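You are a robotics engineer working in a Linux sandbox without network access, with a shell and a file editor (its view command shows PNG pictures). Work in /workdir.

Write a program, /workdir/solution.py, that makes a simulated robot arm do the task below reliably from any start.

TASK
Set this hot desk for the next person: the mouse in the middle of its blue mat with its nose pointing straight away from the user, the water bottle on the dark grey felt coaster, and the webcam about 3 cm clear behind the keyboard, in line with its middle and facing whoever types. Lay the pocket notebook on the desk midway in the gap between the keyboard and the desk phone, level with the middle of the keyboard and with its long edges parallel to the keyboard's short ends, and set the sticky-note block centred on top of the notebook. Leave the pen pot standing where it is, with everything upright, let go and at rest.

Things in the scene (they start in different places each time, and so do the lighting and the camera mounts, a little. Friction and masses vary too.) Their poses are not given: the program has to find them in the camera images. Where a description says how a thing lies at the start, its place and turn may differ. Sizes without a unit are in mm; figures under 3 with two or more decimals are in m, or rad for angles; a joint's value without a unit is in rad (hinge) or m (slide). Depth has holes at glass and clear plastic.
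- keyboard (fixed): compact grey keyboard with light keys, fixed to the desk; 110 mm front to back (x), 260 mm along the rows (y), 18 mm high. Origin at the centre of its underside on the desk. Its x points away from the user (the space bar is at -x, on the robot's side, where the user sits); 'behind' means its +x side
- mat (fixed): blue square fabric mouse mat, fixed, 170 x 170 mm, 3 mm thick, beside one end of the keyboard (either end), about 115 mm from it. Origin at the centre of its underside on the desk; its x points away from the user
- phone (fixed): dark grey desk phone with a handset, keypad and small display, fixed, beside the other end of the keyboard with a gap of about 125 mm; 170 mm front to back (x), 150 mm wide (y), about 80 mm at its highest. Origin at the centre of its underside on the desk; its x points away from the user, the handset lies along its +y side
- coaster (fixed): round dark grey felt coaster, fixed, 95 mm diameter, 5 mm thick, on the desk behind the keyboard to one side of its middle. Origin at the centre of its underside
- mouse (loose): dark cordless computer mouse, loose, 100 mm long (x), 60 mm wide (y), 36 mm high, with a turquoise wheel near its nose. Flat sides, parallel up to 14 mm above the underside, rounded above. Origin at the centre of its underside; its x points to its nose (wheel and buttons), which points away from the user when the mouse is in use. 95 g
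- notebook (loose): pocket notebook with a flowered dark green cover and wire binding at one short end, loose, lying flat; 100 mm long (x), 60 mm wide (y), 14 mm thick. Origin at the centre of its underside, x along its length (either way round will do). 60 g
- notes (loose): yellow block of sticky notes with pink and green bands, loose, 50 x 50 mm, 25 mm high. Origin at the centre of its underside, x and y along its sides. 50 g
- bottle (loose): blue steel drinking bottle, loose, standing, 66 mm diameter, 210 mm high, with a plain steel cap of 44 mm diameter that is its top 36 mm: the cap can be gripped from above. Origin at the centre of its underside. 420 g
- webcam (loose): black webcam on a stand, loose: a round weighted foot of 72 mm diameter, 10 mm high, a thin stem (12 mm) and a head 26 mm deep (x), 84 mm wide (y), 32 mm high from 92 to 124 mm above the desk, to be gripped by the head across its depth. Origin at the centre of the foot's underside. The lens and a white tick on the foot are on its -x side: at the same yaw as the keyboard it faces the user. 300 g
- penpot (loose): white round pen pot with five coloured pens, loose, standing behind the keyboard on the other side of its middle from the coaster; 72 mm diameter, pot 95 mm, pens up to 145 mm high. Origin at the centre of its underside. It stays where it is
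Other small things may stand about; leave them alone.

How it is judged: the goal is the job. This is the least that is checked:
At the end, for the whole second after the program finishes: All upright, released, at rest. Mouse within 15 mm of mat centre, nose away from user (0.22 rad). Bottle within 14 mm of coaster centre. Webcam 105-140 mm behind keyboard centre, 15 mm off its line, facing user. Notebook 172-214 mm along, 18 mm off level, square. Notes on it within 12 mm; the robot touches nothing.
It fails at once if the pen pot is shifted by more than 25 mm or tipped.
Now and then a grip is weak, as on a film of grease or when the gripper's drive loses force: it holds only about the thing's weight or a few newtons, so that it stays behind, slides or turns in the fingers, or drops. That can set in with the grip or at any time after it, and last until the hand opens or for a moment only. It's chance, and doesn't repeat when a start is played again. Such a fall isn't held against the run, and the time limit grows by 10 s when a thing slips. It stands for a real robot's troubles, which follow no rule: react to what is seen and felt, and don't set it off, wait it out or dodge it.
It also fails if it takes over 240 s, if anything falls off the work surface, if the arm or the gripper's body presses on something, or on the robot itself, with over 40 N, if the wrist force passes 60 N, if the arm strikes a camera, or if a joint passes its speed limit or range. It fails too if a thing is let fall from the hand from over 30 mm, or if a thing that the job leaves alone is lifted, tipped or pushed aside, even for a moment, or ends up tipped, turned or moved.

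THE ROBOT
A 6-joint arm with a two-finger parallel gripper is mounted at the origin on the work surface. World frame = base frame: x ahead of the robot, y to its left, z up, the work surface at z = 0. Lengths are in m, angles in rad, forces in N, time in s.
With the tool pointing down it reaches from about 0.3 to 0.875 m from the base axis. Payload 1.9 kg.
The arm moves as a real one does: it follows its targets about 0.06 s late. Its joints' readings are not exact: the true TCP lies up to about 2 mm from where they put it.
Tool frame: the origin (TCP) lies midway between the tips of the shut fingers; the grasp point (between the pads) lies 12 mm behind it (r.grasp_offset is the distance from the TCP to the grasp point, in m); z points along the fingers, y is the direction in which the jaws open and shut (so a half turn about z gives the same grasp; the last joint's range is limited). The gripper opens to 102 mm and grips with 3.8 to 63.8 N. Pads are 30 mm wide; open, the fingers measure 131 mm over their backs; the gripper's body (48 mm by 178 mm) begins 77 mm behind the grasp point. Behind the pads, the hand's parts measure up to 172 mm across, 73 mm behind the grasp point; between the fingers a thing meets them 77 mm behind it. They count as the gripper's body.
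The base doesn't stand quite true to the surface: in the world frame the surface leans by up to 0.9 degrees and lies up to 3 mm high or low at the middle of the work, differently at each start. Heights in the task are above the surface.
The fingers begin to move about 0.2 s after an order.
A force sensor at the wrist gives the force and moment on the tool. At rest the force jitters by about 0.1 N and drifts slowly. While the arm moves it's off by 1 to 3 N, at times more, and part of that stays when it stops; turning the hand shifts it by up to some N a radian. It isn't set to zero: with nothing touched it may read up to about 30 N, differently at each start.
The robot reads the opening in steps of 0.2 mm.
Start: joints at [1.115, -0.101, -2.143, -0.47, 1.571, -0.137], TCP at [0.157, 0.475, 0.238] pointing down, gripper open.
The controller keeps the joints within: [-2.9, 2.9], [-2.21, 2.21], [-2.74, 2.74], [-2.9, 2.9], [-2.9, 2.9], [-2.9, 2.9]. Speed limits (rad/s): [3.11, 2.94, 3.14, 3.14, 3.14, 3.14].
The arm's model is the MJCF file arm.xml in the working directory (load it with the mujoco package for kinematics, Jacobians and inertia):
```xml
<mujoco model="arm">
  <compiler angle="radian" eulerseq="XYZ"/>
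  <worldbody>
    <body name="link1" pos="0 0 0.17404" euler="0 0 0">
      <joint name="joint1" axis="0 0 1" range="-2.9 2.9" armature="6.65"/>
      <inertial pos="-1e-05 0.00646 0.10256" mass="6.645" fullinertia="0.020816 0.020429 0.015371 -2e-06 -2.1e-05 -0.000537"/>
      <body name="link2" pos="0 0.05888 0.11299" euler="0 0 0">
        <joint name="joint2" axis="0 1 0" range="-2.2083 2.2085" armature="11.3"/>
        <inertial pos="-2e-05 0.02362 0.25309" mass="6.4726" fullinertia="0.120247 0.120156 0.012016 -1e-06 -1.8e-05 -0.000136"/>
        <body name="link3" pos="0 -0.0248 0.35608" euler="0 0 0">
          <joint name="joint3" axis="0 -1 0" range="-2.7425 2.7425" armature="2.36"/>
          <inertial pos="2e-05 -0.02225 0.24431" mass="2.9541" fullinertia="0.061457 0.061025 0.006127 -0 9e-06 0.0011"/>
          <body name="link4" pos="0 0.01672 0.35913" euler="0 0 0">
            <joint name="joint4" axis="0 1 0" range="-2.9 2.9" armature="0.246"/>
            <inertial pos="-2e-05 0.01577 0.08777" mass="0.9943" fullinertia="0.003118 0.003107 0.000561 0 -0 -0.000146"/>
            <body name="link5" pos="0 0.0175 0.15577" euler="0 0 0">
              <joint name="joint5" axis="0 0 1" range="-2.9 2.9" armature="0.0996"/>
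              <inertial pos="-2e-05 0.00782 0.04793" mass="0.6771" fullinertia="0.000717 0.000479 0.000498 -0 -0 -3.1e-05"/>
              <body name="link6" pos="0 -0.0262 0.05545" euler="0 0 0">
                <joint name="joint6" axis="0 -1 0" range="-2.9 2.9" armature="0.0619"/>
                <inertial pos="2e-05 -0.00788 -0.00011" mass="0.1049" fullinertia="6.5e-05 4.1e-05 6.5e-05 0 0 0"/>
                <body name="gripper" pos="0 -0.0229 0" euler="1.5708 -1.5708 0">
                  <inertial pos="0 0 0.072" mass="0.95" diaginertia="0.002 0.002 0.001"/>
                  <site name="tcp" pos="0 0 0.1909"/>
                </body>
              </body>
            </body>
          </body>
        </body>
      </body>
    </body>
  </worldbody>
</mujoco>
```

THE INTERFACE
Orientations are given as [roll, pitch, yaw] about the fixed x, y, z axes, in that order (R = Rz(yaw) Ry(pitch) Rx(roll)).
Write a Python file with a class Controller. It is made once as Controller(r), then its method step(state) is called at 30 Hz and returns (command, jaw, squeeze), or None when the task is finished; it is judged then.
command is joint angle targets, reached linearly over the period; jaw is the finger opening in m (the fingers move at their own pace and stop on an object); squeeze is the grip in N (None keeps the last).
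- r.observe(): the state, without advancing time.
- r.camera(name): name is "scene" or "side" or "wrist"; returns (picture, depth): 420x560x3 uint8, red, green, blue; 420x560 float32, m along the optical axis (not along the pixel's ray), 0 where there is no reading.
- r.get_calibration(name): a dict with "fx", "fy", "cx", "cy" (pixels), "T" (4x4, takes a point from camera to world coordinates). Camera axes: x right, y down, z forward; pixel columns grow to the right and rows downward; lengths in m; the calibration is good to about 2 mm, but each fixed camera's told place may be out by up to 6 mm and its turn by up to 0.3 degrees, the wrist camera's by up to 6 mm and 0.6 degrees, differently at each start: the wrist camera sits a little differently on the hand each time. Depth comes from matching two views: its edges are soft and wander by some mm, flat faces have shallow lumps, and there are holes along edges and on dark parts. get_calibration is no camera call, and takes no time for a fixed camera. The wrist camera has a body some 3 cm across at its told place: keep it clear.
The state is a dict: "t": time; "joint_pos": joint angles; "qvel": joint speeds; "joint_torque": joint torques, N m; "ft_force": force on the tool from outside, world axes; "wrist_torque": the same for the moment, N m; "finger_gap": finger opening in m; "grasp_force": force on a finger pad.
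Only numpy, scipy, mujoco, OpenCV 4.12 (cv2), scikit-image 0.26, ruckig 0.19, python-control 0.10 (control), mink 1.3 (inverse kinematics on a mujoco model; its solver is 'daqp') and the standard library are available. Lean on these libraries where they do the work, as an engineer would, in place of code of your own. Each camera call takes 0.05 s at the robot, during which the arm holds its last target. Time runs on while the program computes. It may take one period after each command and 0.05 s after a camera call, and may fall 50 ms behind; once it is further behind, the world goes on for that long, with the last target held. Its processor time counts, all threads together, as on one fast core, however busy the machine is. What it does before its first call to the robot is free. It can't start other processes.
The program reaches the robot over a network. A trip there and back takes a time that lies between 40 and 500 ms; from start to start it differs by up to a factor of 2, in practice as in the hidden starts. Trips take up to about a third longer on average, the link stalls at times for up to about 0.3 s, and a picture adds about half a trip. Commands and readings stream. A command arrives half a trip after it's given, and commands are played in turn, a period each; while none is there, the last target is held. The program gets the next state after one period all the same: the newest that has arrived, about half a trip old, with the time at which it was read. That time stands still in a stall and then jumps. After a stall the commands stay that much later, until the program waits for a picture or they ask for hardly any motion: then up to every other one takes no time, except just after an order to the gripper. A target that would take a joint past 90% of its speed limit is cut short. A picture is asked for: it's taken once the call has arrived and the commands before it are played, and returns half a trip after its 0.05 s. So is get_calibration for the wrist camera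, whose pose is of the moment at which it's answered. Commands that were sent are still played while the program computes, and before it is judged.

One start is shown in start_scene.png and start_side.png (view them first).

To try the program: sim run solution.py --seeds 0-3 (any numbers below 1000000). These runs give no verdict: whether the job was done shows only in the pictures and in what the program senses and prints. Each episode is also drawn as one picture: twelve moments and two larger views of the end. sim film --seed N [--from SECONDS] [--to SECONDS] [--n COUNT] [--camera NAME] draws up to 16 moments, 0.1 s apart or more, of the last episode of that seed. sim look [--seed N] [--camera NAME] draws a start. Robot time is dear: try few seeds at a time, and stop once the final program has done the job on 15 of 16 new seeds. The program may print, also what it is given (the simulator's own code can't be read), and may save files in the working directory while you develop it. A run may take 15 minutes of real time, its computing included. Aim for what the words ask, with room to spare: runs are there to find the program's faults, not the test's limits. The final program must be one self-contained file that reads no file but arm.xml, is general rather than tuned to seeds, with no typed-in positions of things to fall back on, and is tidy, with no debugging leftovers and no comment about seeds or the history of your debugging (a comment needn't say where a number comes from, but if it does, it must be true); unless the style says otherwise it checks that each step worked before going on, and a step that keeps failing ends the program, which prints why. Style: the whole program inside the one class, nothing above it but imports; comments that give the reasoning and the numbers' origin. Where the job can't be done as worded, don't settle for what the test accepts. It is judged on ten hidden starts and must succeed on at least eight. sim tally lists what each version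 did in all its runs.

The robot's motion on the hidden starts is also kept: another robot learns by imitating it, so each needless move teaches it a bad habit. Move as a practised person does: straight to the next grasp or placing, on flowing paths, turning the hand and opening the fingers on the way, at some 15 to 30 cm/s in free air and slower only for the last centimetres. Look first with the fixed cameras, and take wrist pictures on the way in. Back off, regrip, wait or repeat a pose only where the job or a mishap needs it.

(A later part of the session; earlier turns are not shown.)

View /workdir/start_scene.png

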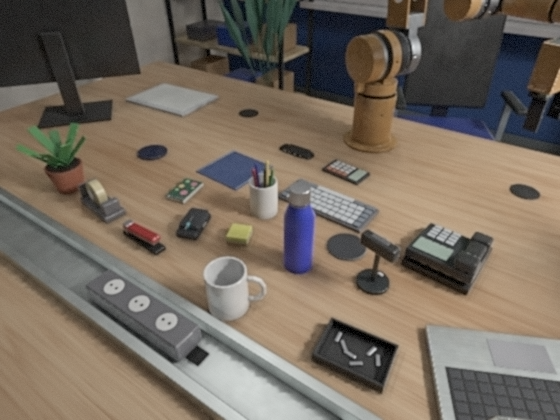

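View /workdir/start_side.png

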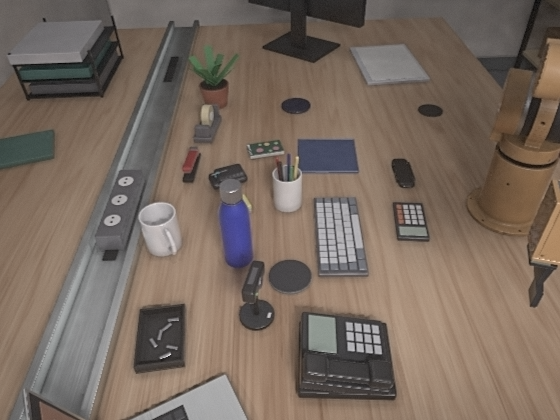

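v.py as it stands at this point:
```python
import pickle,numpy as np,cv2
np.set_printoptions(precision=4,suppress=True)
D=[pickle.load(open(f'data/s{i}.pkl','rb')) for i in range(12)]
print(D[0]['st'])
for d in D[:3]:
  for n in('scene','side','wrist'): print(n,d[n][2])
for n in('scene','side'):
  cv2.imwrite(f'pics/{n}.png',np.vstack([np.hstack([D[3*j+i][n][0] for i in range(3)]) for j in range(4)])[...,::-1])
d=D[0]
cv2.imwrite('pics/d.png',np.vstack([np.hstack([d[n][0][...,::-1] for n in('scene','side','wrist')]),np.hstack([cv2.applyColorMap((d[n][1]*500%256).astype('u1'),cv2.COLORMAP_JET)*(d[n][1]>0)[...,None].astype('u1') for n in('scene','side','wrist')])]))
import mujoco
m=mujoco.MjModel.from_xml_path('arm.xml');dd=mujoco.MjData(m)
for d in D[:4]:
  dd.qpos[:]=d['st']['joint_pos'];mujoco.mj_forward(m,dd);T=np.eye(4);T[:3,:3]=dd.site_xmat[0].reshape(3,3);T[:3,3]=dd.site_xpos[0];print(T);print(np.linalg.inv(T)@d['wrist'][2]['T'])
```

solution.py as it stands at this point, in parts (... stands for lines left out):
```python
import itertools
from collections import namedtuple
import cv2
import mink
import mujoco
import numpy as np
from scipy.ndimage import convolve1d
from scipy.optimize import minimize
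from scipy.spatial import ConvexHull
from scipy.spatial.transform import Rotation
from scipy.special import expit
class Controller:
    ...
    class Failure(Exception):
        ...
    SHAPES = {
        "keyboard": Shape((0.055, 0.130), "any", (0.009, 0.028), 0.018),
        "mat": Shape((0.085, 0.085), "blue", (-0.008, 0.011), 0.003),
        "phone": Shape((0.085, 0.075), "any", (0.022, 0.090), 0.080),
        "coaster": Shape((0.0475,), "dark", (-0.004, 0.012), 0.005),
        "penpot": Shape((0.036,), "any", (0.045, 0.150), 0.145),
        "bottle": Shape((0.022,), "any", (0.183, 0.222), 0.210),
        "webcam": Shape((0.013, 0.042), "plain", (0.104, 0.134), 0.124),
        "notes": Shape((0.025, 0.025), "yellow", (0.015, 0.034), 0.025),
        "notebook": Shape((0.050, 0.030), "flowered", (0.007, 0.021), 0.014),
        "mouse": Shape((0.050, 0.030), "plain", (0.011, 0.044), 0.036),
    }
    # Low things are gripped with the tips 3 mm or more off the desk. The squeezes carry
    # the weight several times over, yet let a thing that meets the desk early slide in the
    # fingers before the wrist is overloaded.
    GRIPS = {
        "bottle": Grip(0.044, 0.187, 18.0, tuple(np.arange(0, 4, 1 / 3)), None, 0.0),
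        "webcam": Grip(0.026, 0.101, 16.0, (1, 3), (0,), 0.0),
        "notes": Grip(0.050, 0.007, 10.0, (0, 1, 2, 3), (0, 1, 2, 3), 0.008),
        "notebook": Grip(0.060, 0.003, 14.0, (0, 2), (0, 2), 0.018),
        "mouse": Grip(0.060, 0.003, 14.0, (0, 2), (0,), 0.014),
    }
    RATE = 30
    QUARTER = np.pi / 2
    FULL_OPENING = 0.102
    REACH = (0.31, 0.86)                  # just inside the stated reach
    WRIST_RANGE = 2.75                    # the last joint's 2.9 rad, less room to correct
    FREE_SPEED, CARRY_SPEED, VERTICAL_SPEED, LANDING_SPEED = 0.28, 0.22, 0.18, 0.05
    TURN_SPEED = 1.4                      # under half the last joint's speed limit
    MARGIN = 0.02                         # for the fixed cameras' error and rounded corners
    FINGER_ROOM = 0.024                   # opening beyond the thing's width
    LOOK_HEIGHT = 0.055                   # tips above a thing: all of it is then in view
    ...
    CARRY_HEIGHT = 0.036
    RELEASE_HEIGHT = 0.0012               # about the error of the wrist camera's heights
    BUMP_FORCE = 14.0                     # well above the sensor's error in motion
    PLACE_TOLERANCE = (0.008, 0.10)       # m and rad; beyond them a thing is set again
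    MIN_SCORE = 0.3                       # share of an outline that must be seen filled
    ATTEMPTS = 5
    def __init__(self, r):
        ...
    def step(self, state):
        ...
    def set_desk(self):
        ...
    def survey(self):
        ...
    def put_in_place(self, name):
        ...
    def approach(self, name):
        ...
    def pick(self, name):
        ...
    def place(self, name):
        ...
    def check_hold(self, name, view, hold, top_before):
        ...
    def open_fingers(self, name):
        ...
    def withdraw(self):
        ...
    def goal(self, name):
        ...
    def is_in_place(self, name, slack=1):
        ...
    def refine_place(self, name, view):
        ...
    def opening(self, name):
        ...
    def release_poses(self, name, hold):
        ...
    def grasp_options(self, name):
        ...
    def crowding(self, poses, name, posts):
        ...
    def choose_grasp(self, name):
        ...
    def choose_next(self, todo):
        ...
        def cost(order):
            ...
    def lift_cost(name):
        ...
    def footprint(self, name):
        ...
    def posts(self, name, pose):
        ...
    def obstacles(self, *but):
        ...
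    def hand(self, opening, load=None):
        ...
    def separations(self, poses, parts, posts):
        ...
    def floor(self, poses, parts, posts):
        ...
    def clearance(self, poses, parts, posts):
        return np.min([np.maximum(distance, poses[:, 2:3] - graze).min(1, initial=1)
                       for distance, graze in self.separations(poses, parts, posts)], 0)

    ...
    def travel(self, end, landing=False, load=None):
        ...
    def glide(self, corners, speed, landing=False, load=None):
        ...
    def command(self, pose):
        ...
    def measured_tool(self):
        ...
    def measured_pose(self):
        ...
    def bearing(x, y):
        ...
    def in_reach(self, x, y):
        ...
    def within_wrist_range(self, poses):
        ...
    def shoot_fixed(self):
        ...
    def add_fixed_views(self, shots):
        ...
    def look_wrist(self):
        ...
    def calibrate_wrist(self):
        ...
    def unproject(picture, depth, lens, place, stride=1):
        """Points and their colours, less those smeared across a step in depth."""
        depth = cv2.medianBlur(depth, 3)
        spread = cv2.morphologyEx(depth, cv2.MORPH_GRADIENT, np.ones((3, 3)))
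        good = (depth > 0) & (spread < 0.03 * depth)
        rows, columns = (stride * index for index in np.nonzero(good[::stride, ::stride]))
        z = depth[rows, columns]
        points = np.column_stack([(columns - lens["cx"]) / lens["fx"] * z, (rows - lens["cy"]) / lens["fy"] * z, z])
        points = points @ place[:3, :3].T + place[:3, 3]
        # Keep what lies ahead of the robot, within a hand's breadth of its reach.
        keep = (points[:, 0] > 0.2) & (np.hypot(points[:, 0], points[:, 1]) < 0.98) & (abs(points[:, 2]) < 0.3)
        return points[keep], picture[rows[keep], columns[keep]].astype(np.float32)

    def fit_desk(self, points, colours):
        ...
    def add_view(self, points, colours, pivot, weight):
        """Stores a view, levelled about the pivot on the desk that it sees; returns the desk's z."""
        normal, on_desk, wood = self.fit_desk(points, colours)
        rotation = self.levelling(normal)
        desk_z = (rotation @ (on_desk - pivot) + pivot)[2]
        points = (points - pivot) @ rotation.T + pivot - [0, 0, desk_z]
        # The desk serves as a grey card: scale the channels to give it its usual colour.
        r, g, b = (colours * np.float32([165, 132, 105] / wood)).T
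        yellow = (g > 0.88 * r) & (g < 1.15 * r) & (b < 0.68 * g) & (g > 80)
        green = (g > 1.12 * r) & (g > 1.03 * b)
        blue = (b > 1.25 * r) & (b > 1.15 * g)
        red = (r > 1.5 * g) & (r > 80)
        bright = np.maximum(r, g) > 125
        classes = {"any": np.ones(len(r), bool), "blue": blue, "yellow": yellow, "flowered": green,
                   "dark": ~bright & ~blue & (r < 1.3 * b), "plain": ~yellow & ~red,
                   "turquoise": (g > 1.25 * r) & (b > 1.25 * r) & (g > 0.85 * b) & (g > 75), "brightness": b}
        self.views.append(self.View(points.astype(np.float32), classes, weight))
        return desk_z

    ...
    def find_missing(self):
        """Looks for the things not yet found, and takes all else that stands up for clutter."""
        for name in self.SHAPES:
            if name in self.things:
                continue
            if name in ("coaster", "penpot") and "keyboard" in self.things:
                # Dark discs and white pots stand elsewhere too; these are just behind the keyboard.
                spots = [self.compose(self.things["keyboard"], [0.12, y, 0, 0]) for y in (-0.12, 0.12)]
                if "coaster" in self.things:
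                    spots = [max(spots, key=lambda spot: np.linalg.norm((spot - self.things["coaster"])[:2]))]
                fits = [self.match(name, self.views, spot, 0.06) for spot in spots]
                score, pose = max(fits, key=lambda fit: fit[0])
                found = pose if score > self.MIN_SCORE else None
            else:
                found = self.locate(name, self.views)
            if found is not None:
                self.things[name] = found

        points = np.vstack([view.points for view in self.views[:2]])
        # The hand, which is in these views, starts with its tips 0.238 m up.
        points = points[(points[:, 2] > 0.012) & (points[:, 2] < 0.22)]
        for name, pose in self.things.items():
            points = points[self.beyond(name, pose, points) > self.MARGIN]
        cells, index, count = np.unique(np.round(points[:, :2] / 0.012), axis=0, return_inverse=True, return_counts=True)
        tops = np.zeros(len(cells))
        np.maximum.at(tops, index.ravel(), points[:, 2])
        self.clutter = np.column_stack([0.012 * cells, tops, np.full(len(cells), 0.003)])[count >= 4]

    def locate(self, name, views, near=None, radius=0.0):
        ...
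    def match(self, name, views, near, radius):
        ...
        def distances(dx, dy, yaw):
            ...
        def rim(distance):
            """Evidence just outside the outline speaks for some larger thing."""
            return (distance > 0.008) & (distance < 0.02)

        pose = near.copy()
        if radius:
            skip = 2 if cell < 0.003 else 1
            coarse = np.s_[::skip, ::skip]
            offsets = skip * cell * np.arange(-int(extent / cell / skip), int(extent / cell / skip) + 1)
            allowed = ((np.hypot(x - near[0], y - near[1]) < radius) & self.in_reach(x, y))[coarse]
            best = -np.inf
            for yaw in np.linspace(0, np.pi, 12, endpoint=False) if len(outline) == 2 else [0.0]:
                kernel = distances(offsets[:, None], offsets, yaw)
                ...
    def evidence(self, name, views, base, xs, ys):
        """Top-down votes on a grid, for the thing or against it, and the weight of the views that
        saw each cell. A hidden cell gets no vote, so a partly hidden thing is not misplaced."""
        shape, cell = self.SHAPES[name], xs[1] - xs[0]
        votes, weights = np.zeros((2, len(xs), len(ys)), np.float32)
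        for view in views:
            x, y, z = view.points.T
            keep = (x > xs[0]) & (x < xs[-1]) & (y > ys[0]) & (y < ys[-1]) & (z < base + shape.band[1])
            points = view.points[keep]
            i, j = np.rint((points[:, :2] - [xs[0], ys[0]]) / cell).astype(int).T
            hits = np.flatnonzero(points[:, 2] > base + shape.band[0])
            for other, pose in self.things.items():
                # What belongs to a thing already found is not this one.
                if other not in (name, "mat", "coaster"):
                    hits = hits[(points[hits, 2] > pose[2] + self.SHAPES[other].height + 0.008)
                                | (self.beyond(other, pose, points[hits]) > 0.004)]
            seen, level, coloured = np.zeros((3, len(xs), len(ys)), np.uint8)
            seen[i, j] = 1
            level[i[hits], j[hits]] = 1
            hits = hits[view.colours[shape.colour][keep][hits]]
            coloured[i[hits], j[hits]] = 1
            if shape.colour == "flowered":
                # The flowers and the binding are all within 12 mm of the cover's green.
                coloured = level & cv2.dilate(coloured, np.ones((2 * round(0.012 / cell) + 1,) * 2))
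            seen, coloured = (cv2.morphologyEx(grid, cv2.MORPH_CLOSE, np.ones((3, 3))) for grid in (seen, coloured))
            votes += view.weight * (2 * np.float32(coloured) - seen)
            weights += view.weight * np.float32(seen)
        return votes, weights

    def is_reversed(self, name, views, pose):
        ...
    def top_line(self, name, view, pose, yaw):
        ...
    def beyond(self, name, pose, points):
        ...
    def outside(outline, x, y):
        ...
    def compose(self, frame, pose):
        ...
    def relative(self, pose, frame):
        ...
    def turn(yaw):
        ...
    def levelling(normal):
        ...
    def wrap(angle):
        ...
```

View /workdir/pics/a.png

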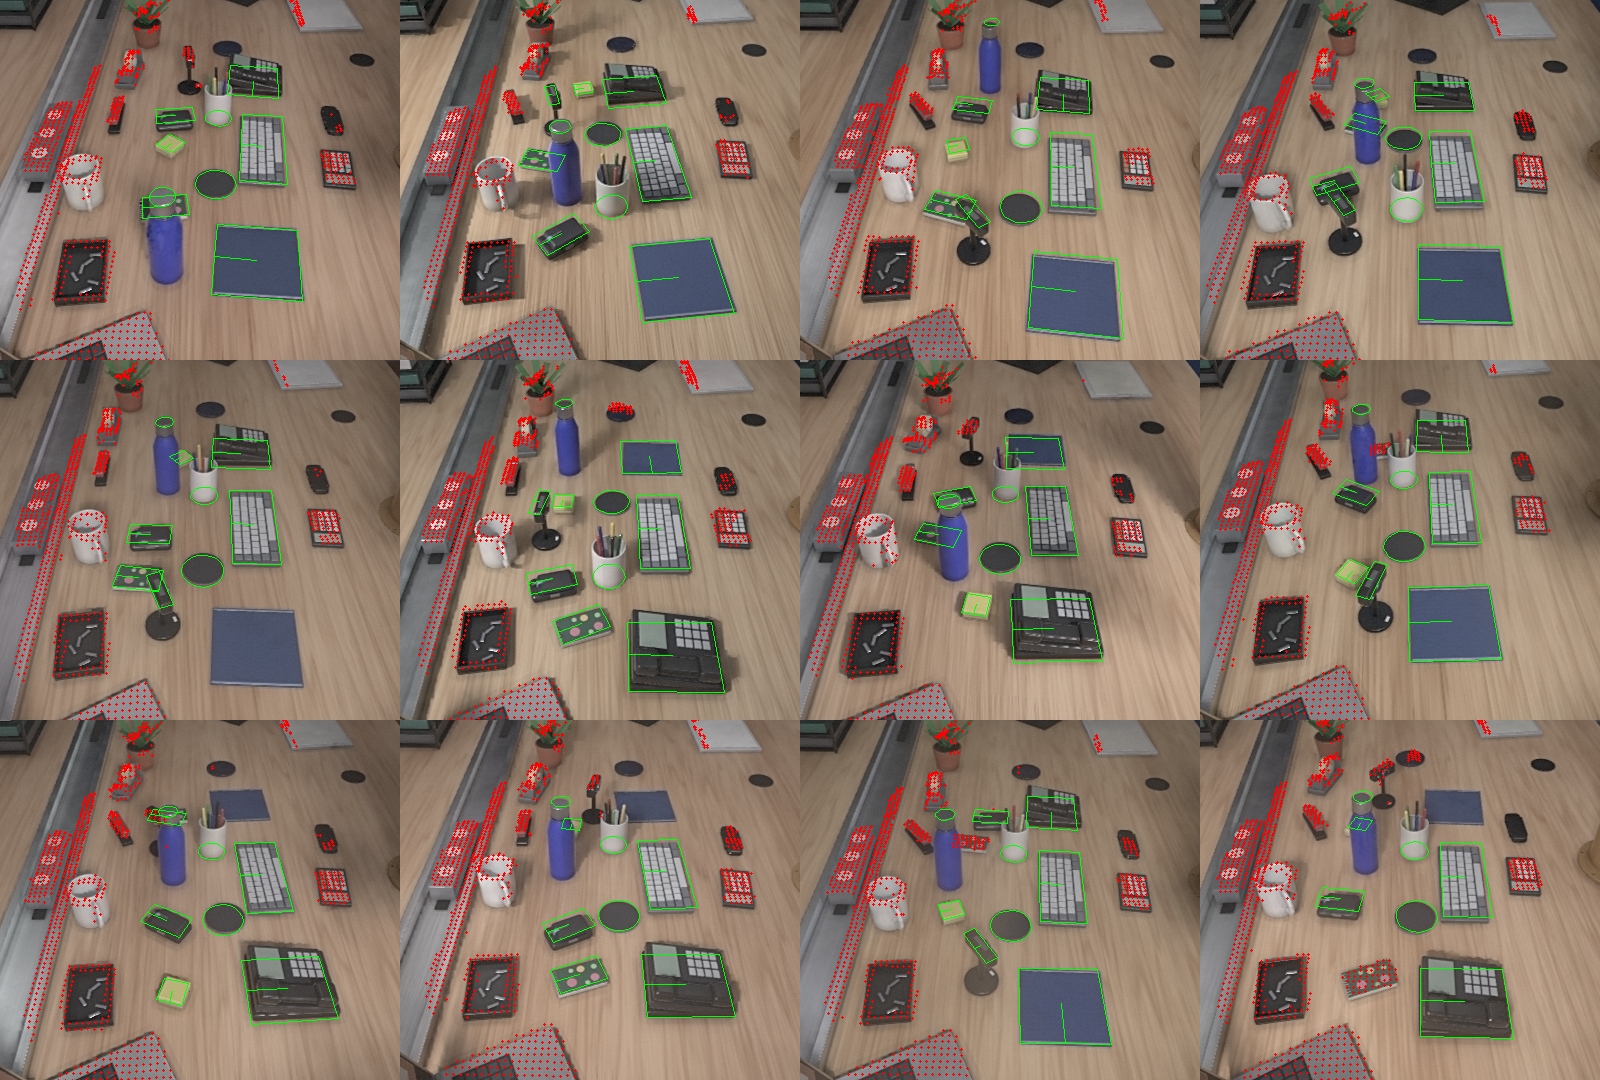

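```bash
cd /workdir; cat > v6.py <<'E'
exec(open('off.py').read().split('I=[]')[0])
for i in range(12):
    D=pickle.load(open(f'data/s{i}.pkl','rb'));c=C(R(D));c.sc={};c.state=D['st']
    try: next(c.survey())
    except StopIteration: pass
    k=c.things['keyboard'];mat=c.compose(k,[0,-c.relative(c.things['phone'],k)[1],0,0])
    for n,v in zip(('scene','side'),c.views):
        P,col=c.unproject(*D[n],c.to_desk@D[n][2]['T']);w=c.fit_desk(P,col)[2];o=[w]
        for nm,p in(('mat',mat),('coaster',c.things['coaster']),('notes',c.things['notes']),('notebook',c.things.get('notebook')),('mouse',c.things['mouse']),('keyboard',k)):
            o.append(np.median(col[c.beyond(nm,p,v.points)<-.006],0) if p is not None else np.zeros(3))
        print(i,n[:4],*['%3d %3d %3d |'%tuple(x) for x in o])
E
python v6.py
```

```text
0 scen 159 135 112 |  81  90 115 |  76  75  74 | 175 173 109 |  79  87  74 |  70  68  65 | 141 144 145 |
0 side 156 130 111 |  69  77 100 |  63  63  66 | 175 169 113 |  70  80  70 |  53  53  54 | 145 145 149 |
1 scen 159 136 107 |  67  79 107 |  57  58  59 | 169 166 101 |  80  92  79 |  60  60  61 | 132 134 135 |
1 side 166 143 120 |  73  83 110 |  64  65  67 | 188 184 124 |  74  90  82 |  64  65  69 | 123 125 128 |
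2 scen 167 140 111 |  75  88 121 |  63  63  63 | 175 171 106 |  81  95  81 |  60  60  60 | 141 142 142 |
2 side 169 143 119 |  76  85 114 |  65  65  67 | 180 174 116 |  72  87  77 |  55  54  57 | 152 151 153 |
3 scen 172 148 118 |  74  86 114 |  58  56  56 | 142 138  81 |  64  70  60 |  56  57  57 | 147 149 148 |
3 side 165 143 121 |  68  77 103 |  54  55  57 | 136 133  89 |  70  73  65 |  53  53  56 | 148 150 155 |
4 scen 165 140 114 |  85  95 121 |  76  73  71 | 143 138  85 |  92  99  87 |  72  70  68 | 144 145 145 |
4 side 153 130 111 |  77  84 106 |  69  67  67 | 152 147 103 |  76  86  77 |  66  63  64 | 147 146 149 |
5 scen 154 134 108 |  62  71  97 |  54  54  55 | 165 161  97 |  85  99  87 |  64  66  67 | 141 144 144 |
5 side 160 140 119 |  68  76 102 |  61  61  64 | 176 173 121 |  82  98  89 |  69  70  72 | 140 141 145 |
6 scen 160 135 110 |  54  64  87 |  69  65  65 | 185 180 112 |  82  86  73 |  59  58  57 | 116 115 114 |
6 side 159 135 115 |  56  64  85 |  60  59  62 | 195 190 128 |  57  68  62 |  50  48  50 | 118 118 121 |
7 scen 169 142 113 |  86  96 124 |  76  73  71 | 184 179 111 |   0   0   0 |  73  70  70 | 146 147 146 |
7 side 162 139 116 |  79  88 115 |  66  66  67 | 181 179 120 |   0   0   0 |  54  54  59 | 147 148 150 |
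8 scen 167 144 117 |  73  81 106 |  77  75  74 | 190 188 116 |  78  83  69 |  74  72  70 | 149 152 152 |
8 side 158 134 114 |  71  74  94 |  75  72  72 | 185 179 121 |  63  66  58 |  72  67  67 | 142 141 144 |
9 scen 171 143 116 |  67  76 100 |  76  76  78 | 170 167 102 |  87 104  90 |  74  75  76 | 156 159 161 |
9 side 165 139 119 |  75  78  97 |  82  79  79 | 152 145 106 |  89 101  90 |  77  74  74 | 157 157 160 |
10 scen 166 142 114 |  83  93 126 |  82  79  76 | 176 173 111 |   0   0   0 |  64  62  59 | 143 145 145 |
10 side 157 134 112 |  80  86 112 |  87  81  78 | 169 164 114 |   0   0   0 |  69  64  63 | 142 142 144 |
11 scen 173 144 116 |  66  74 100 |  65  64  66 | 164 160  97 |   0   0   0 |  64  64  65 | 142 143 145 |
numpy/_core/fromnumeric.py:3860: RuntimeWarning: Mean of empty slice.
  return _methods._mean(a, axis=axis, dtype=dtype,
numpy/_core/_methods.py:136: RuntimeWarning: invalid value encountered in divide
  ret = um.true_divide(
Traceback (most recent call last):
  File "/workdir/v6.py", line 11, in <module>
    print(i,n[:4],*['%3d %3d %3d |'%tuple(x) for x in o])
                    ~~~~~~~~~~~~~~~^~~~~~~~~
ValueError: cannot convert float NaN to integer
```

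```bash
cd /workdir; cat > ed.py <<'E'
def rep(*pairs):
    s=open('solution.py').read()
    for a,b in zip(pairs[::2],pairs[1::2]):
        assert s.count(a)==1,(s.count(a),a)
        s=s.replace(a,b)
    open('solution.py','w').write(s)
E
python - <<'E'
from ed import rep
rep('[165, 132, 105]','[163, 139, 114]',
'(g > 0.88 * r) & (g < 1.15 * r) & (b < 0.68 * g)','(g > 0.91 * r) & (g < 1.1 * r) & (b < 0.78 * g)',
'(g > 1.12 * r) & (g > 1.03 * b)','(g > 1.06 * r) & (g > 1.03 * b) & (2 * g - r - b > 11)',
'(b > 1.25 * r) & (b > 1.15 * g)','(b > 1.15 * r) & (b > 1.12 * g)',
'(r < 1.3 * b)','(r < 1.25 * b)',
'picture[rows[keep], columns[keep]].astype','cv2.medianBlur(picture, 3)[rows[keep], columns[keep]].astype',
'''                # The flowers and the binding are all within 12 mm of the cover's green.
                coloured = level & cv2.dilate(coloured, np.ones((2 * round(0.012 / cell) + 1,) * 2))
''','''                # The flowers and the binding have some of the cover's green within 15 mm.
                size = (2 * round(0.015 / cell) + 1,) * 2
                coloured = level & (cv2.blur(np.float32(coloured), size) > 0.15 * cv2.blur(np.float32(level), size))
''',
'''            votes += view.weight * (2 * np.float32(coloured) - seen)
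            weights += view.weight * np.float32(seen)
''','''            # The desk shows beneath the webcam's head, so seeing it there says little.
            against = np.float32(seen > coloured) * (0.15 if name == "webcam" else 1)
            votes += view.weight * (coloured - against)
            weights += view.weight * np.float32(seen)
''',
'''            if name in ("coaster", "penpot") and "keyboard" in self.things:
                # Dark discs and white pots stand elsewhere too; these are just behind the keyboard.
                spots = [self.compose(self.things["keyboard"], [0.12, y, 0, 0]) for y in (-0.12, 0.12)]
                if "coaster" in self.things:
                    spots = [max(spots, key=lambda spot: np.linalg.norm((spot - self.things["coaster"])[:2]))]
                fits = [self.match(name, self.views, spot, 0.06) for spot in spots]
''','''            if name in self.BY_KEYBOARD:
                x, y = self.BY_KEYBOARD[name]
                spots = [self.compose(self.things["keyboard"], [x, side * y, 0, 0]) for side in (-1, 1)]
                fits = [self.match(name, self.views, spot, 0.06) for spot in spots]
''',
'''            if name in self.things:
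                continue
''','''            if name in self.things or (name in self.BY_KEYBOARD and "keyboard" not in self.things):
                continue
''',
'''    # Low things are gripped''','''    # Dark discs and white pots stand elsewhere too, so these are sought only where the task
    # puts them: roughly so far behind the keyboard's middle, and so far to either side.
    BY_KEYBOARD = {"mat": (0.0, 0.33), "phone": (0.0, 0.33), "coaster": (0.12, 0.12), "penpot": (0.12, 0.12)}
    # Low things are gripped''',
'''            for yaw in np.linspace(0, np.pi, 12, endpoint=False) if len(outline) == 2 else [0.0]:
''','''            any_yaw = len(outline) == 2 and name not in self.BY_KEYBOARD
            for yaw in near[3] + np.linspace(0, np.pi, 12 if any_yaw else 1, endpoint=False):
''',
'''        return np.min([np.maximum(distance, poses[:, 2:3] - graze).min(1, initial=1)''',
'''        """The room left at each pose. Heights are better known than places, so headroom counts more."""
        return np.min([np.maximum(distance, 3.5 * (poses[:, 2:3] - graze)).min(1, initial=1)''',
'"plain", (0.104, 0.134)','"plain", (0.085, 0.134)',
)
E
python off.py data/s{0..11}.pkl
```

View /workdir/pics/a.png

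```text
data/s0.pkl 0.63 keybo 0.89 mat 0.81 phone 0.61 coast 0.82 penpo 0.61 bottl 0.78 webca 0.38 notes 0.96 noteb 0.91 mouse 0.84
    [0.011 0.336 0.035] [ 0.029 -0.32  -0.03 ] [0.109 0.133] [ 0.121 -0.128] yaw [-0.09   0.114  0.134  0.094]
    notebook [37  0] 0.02 mouse [19 54] 0.01 bottle [99 99] 0.01 notes [19  7] 0.00 webcam [73 75] 0.00
data/s1.pkl 0.63 keybo 0.90 mat 0.84 phone 0.71 coast 0.83 penpo 0.80 bottl 0.71 webca 0.64 notes 0.92 noteb 0.98 mouse 0.90
    [ 0.016  0.322 -0.017] [ 0.002 -0.33  -0.003] [ 0.116 -0.132] [0.124 0.12 ] yaw [ 0.079  0.602  0.257 -0.283]
    webcam [99 23] 0.02 notebook [15  5] 0.02 notes [38 24] 0.01 bottle [99 99] 0.01 mouse [62 77] 0.00
data/s2.pkl 0.63 keybo 0.91 mat 0.88 phone 0.64 coast 0.88 penpo 0.63 bottl 0.39 webca 0.74 notes 0.81 noteb 0.97 mouse 0.71
    [ 0.01   0.334 -0.04 ] [ 0.009 -0.325 -0.06 ] [0.122 0.123] [ 0.121 -0.128] yaw [-0.054 -0.165  0.673 -0.303]
    notebook [41  2] 0.03 mouse [33 99] 0.02 webcam [99 99] 0.01 notes [30  9] 0.01 bottle [99 99] 0.00
data/s3.pkl 0.61 keybo 0.94 mat 0.87 phone 0.70 coast 0.86 penpo 0.78 bottl 0.71 webca 0.75 notes 0.90 noteb 0.80 mouse 0.81
    [ 0.015  0.324 -0.03 ] [-0.    -0.328 -0.011] [ 0.121 -0.119] [0.119 0.134] yaw [ 0.013  0.421  0.587 -0.386]
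    notebook [14  4] 0.02 notes [38 24] 0.01 bottle [99 99] 0.01 webcam [72 62] 0.00 mouse [67 65] 0.00
data/s4.pkl 0.59 keybo 0.89 mat 0.83 phone 0.66 coast 0.82 penpo 0.65 bottl 0.51 webca 0.75 notes 0.87 noteb 0.87 mouse 0.90
    [ 0.016  0.33  -0.02 ] [ 0.019 -0.329 -0.03 ] [0.122 0.14 ] [ 0.124 -0.129] yaw [-0.068 -0.095  0.376 -0.107]
    notebook [18  4] 0.02 mouse [63 99] 0.01 webcam [99 97] 0.01 bottle [99 99] 0.01 notes [29 10] 0.00
data/s5.pkl 0.63 keybo 0.89 mat 0.72 phone 0.89 coast 0.64 penpo 0.72 bottl 0.42 webca 0.63 notes 0.83 noteb 0.88 mouse 0.93
    [ 0.003 -0.333 -0.06 ] [ 0.003  0.336 -0.006] [ 0.12  -0.121] [0.125 0.136] yaw [-0.032  0.24  -0.135  0.393]
    notebook [23  8] 0.02 webcam [44 85] 0.01 notes [46 13] 0.01 mouse [39 99] 0.00 bottle [99 99] 0.00
data/s6.pkl 0.62 keybo 0.86 mat 0.81 phone 0.85 coast 0.86 penpo 0.71 bottl 0.78 webca 0.52 notes 0.92 noteb 0.79 mouse 0.88
    [ 0.015 -0.326 -0.037] [0.021 0.319 0.019] [0.125 0.128] [ 0.11 -0.12] yaw [ 0.004  0.297 -0.331 -0.367]
    notebook [18  0] 0.02 notes [20 24] 0.01 bottle [99 99] 0.01 mouse [55 80] 0.00 webcam [58 69] 0.00
data/s7.pkl 0.65 keybo 0.90 mat 0.86 phone 0.64 coast 0.91 penpo 0.63 bottl 0.59 webca 0.86 notes 0.99 noteb 0.35 mouse 0.81
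    [0.019 0.328 0.025] [ 0.013 -0.322 -0.058] [0.117 0.125] [ 0.123 -0.121] yaw [-0.043 -0.551 -0.377  0.022]
    webcam [99 69] 0.03 notebook [3 0] 0.02 notes [44 15] 0.01 bottle [99 99] 0.01 mouse [12 80] 0.00
data/s8.pkl 0.71 keybo 0.90 mat 0.66 phone 0.90 coast 0.82 penpo 0.61 bottl 0.61 webca 0.54 notes 0.92 noteb 0.64 mouse 0.91
    [ 0.026 -0.328  0.001] [-0.003  0.327  0.009] [0.111 0.134] [ 0.119 -0.122] yaw [ 0.03  -0.499  0.723 -0.006]
    mouse [33 81] 0.03 notebook [17  3] 0.02 notes [45 24] 0.01 bottle [99 99] 0.01 webcam [41 70] 0.00
data/s9.pkl 0.66 keybo 0.89 mat 0.52 phone 0.87 coast 0.89 penpo 0.54 bottl 0.52 webca 0.40 notes 0.77 noteb 0.97 mouse 0.83
    [ 0.017 -0.323  0.022] [ 0.005  0.325 -0.031] [0.126 0.133] [ 0.12  -0.135] yaw [ 0.059  0.502 -0.271  0.346]
    notebook [23  2] 0.02 mouse [72 63] 0.01 bottle [99 99] 0.01 webcam [54 76] 0.00 notes [53  7] 0.00
data/s10.pkl 0.64 keybo 0.91 mat 0.86 phone 0.64 coast 0.81 penpo 0.48 bottl 0.77 webca 0.70 notes 0.92 noteb 0.67 mouse 0.82
    [0.01  0.338 0.026] [ 0.009 -0.335 -0.005] [0.122 0.135] [ 0.125 -0.132] yaw [-0.057 -0.078  0.613 -0.21 ]
    mouse [ 6 99] 0.02 webcam [99 39] 0.01 notebook [40  7] 0.01 notes [ 6 12] 0.01 bottle [99 99] 0.00
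data/s11.pkl 0.61 keybo 0.89 mat 0.75 phone 0.80 coast 0.82 penpo 0.59 bottl 0.57 webca 0.54 notes 0.86 noteb 0.93 mouse 0.86
    [ 0.008 -0.322 -0.068] [0.018 0.332 0.016] [0.114 0.119] [ 0.121 -0.115] yaw [-0.08  -0.188 -0.851  0.32 ]
    notebook [37  6] 0.02 mouse [36 81] 0.01 notes [21 24] 0.01 bottle [99 99] 0.00 webcam [99 61] 0.00
```

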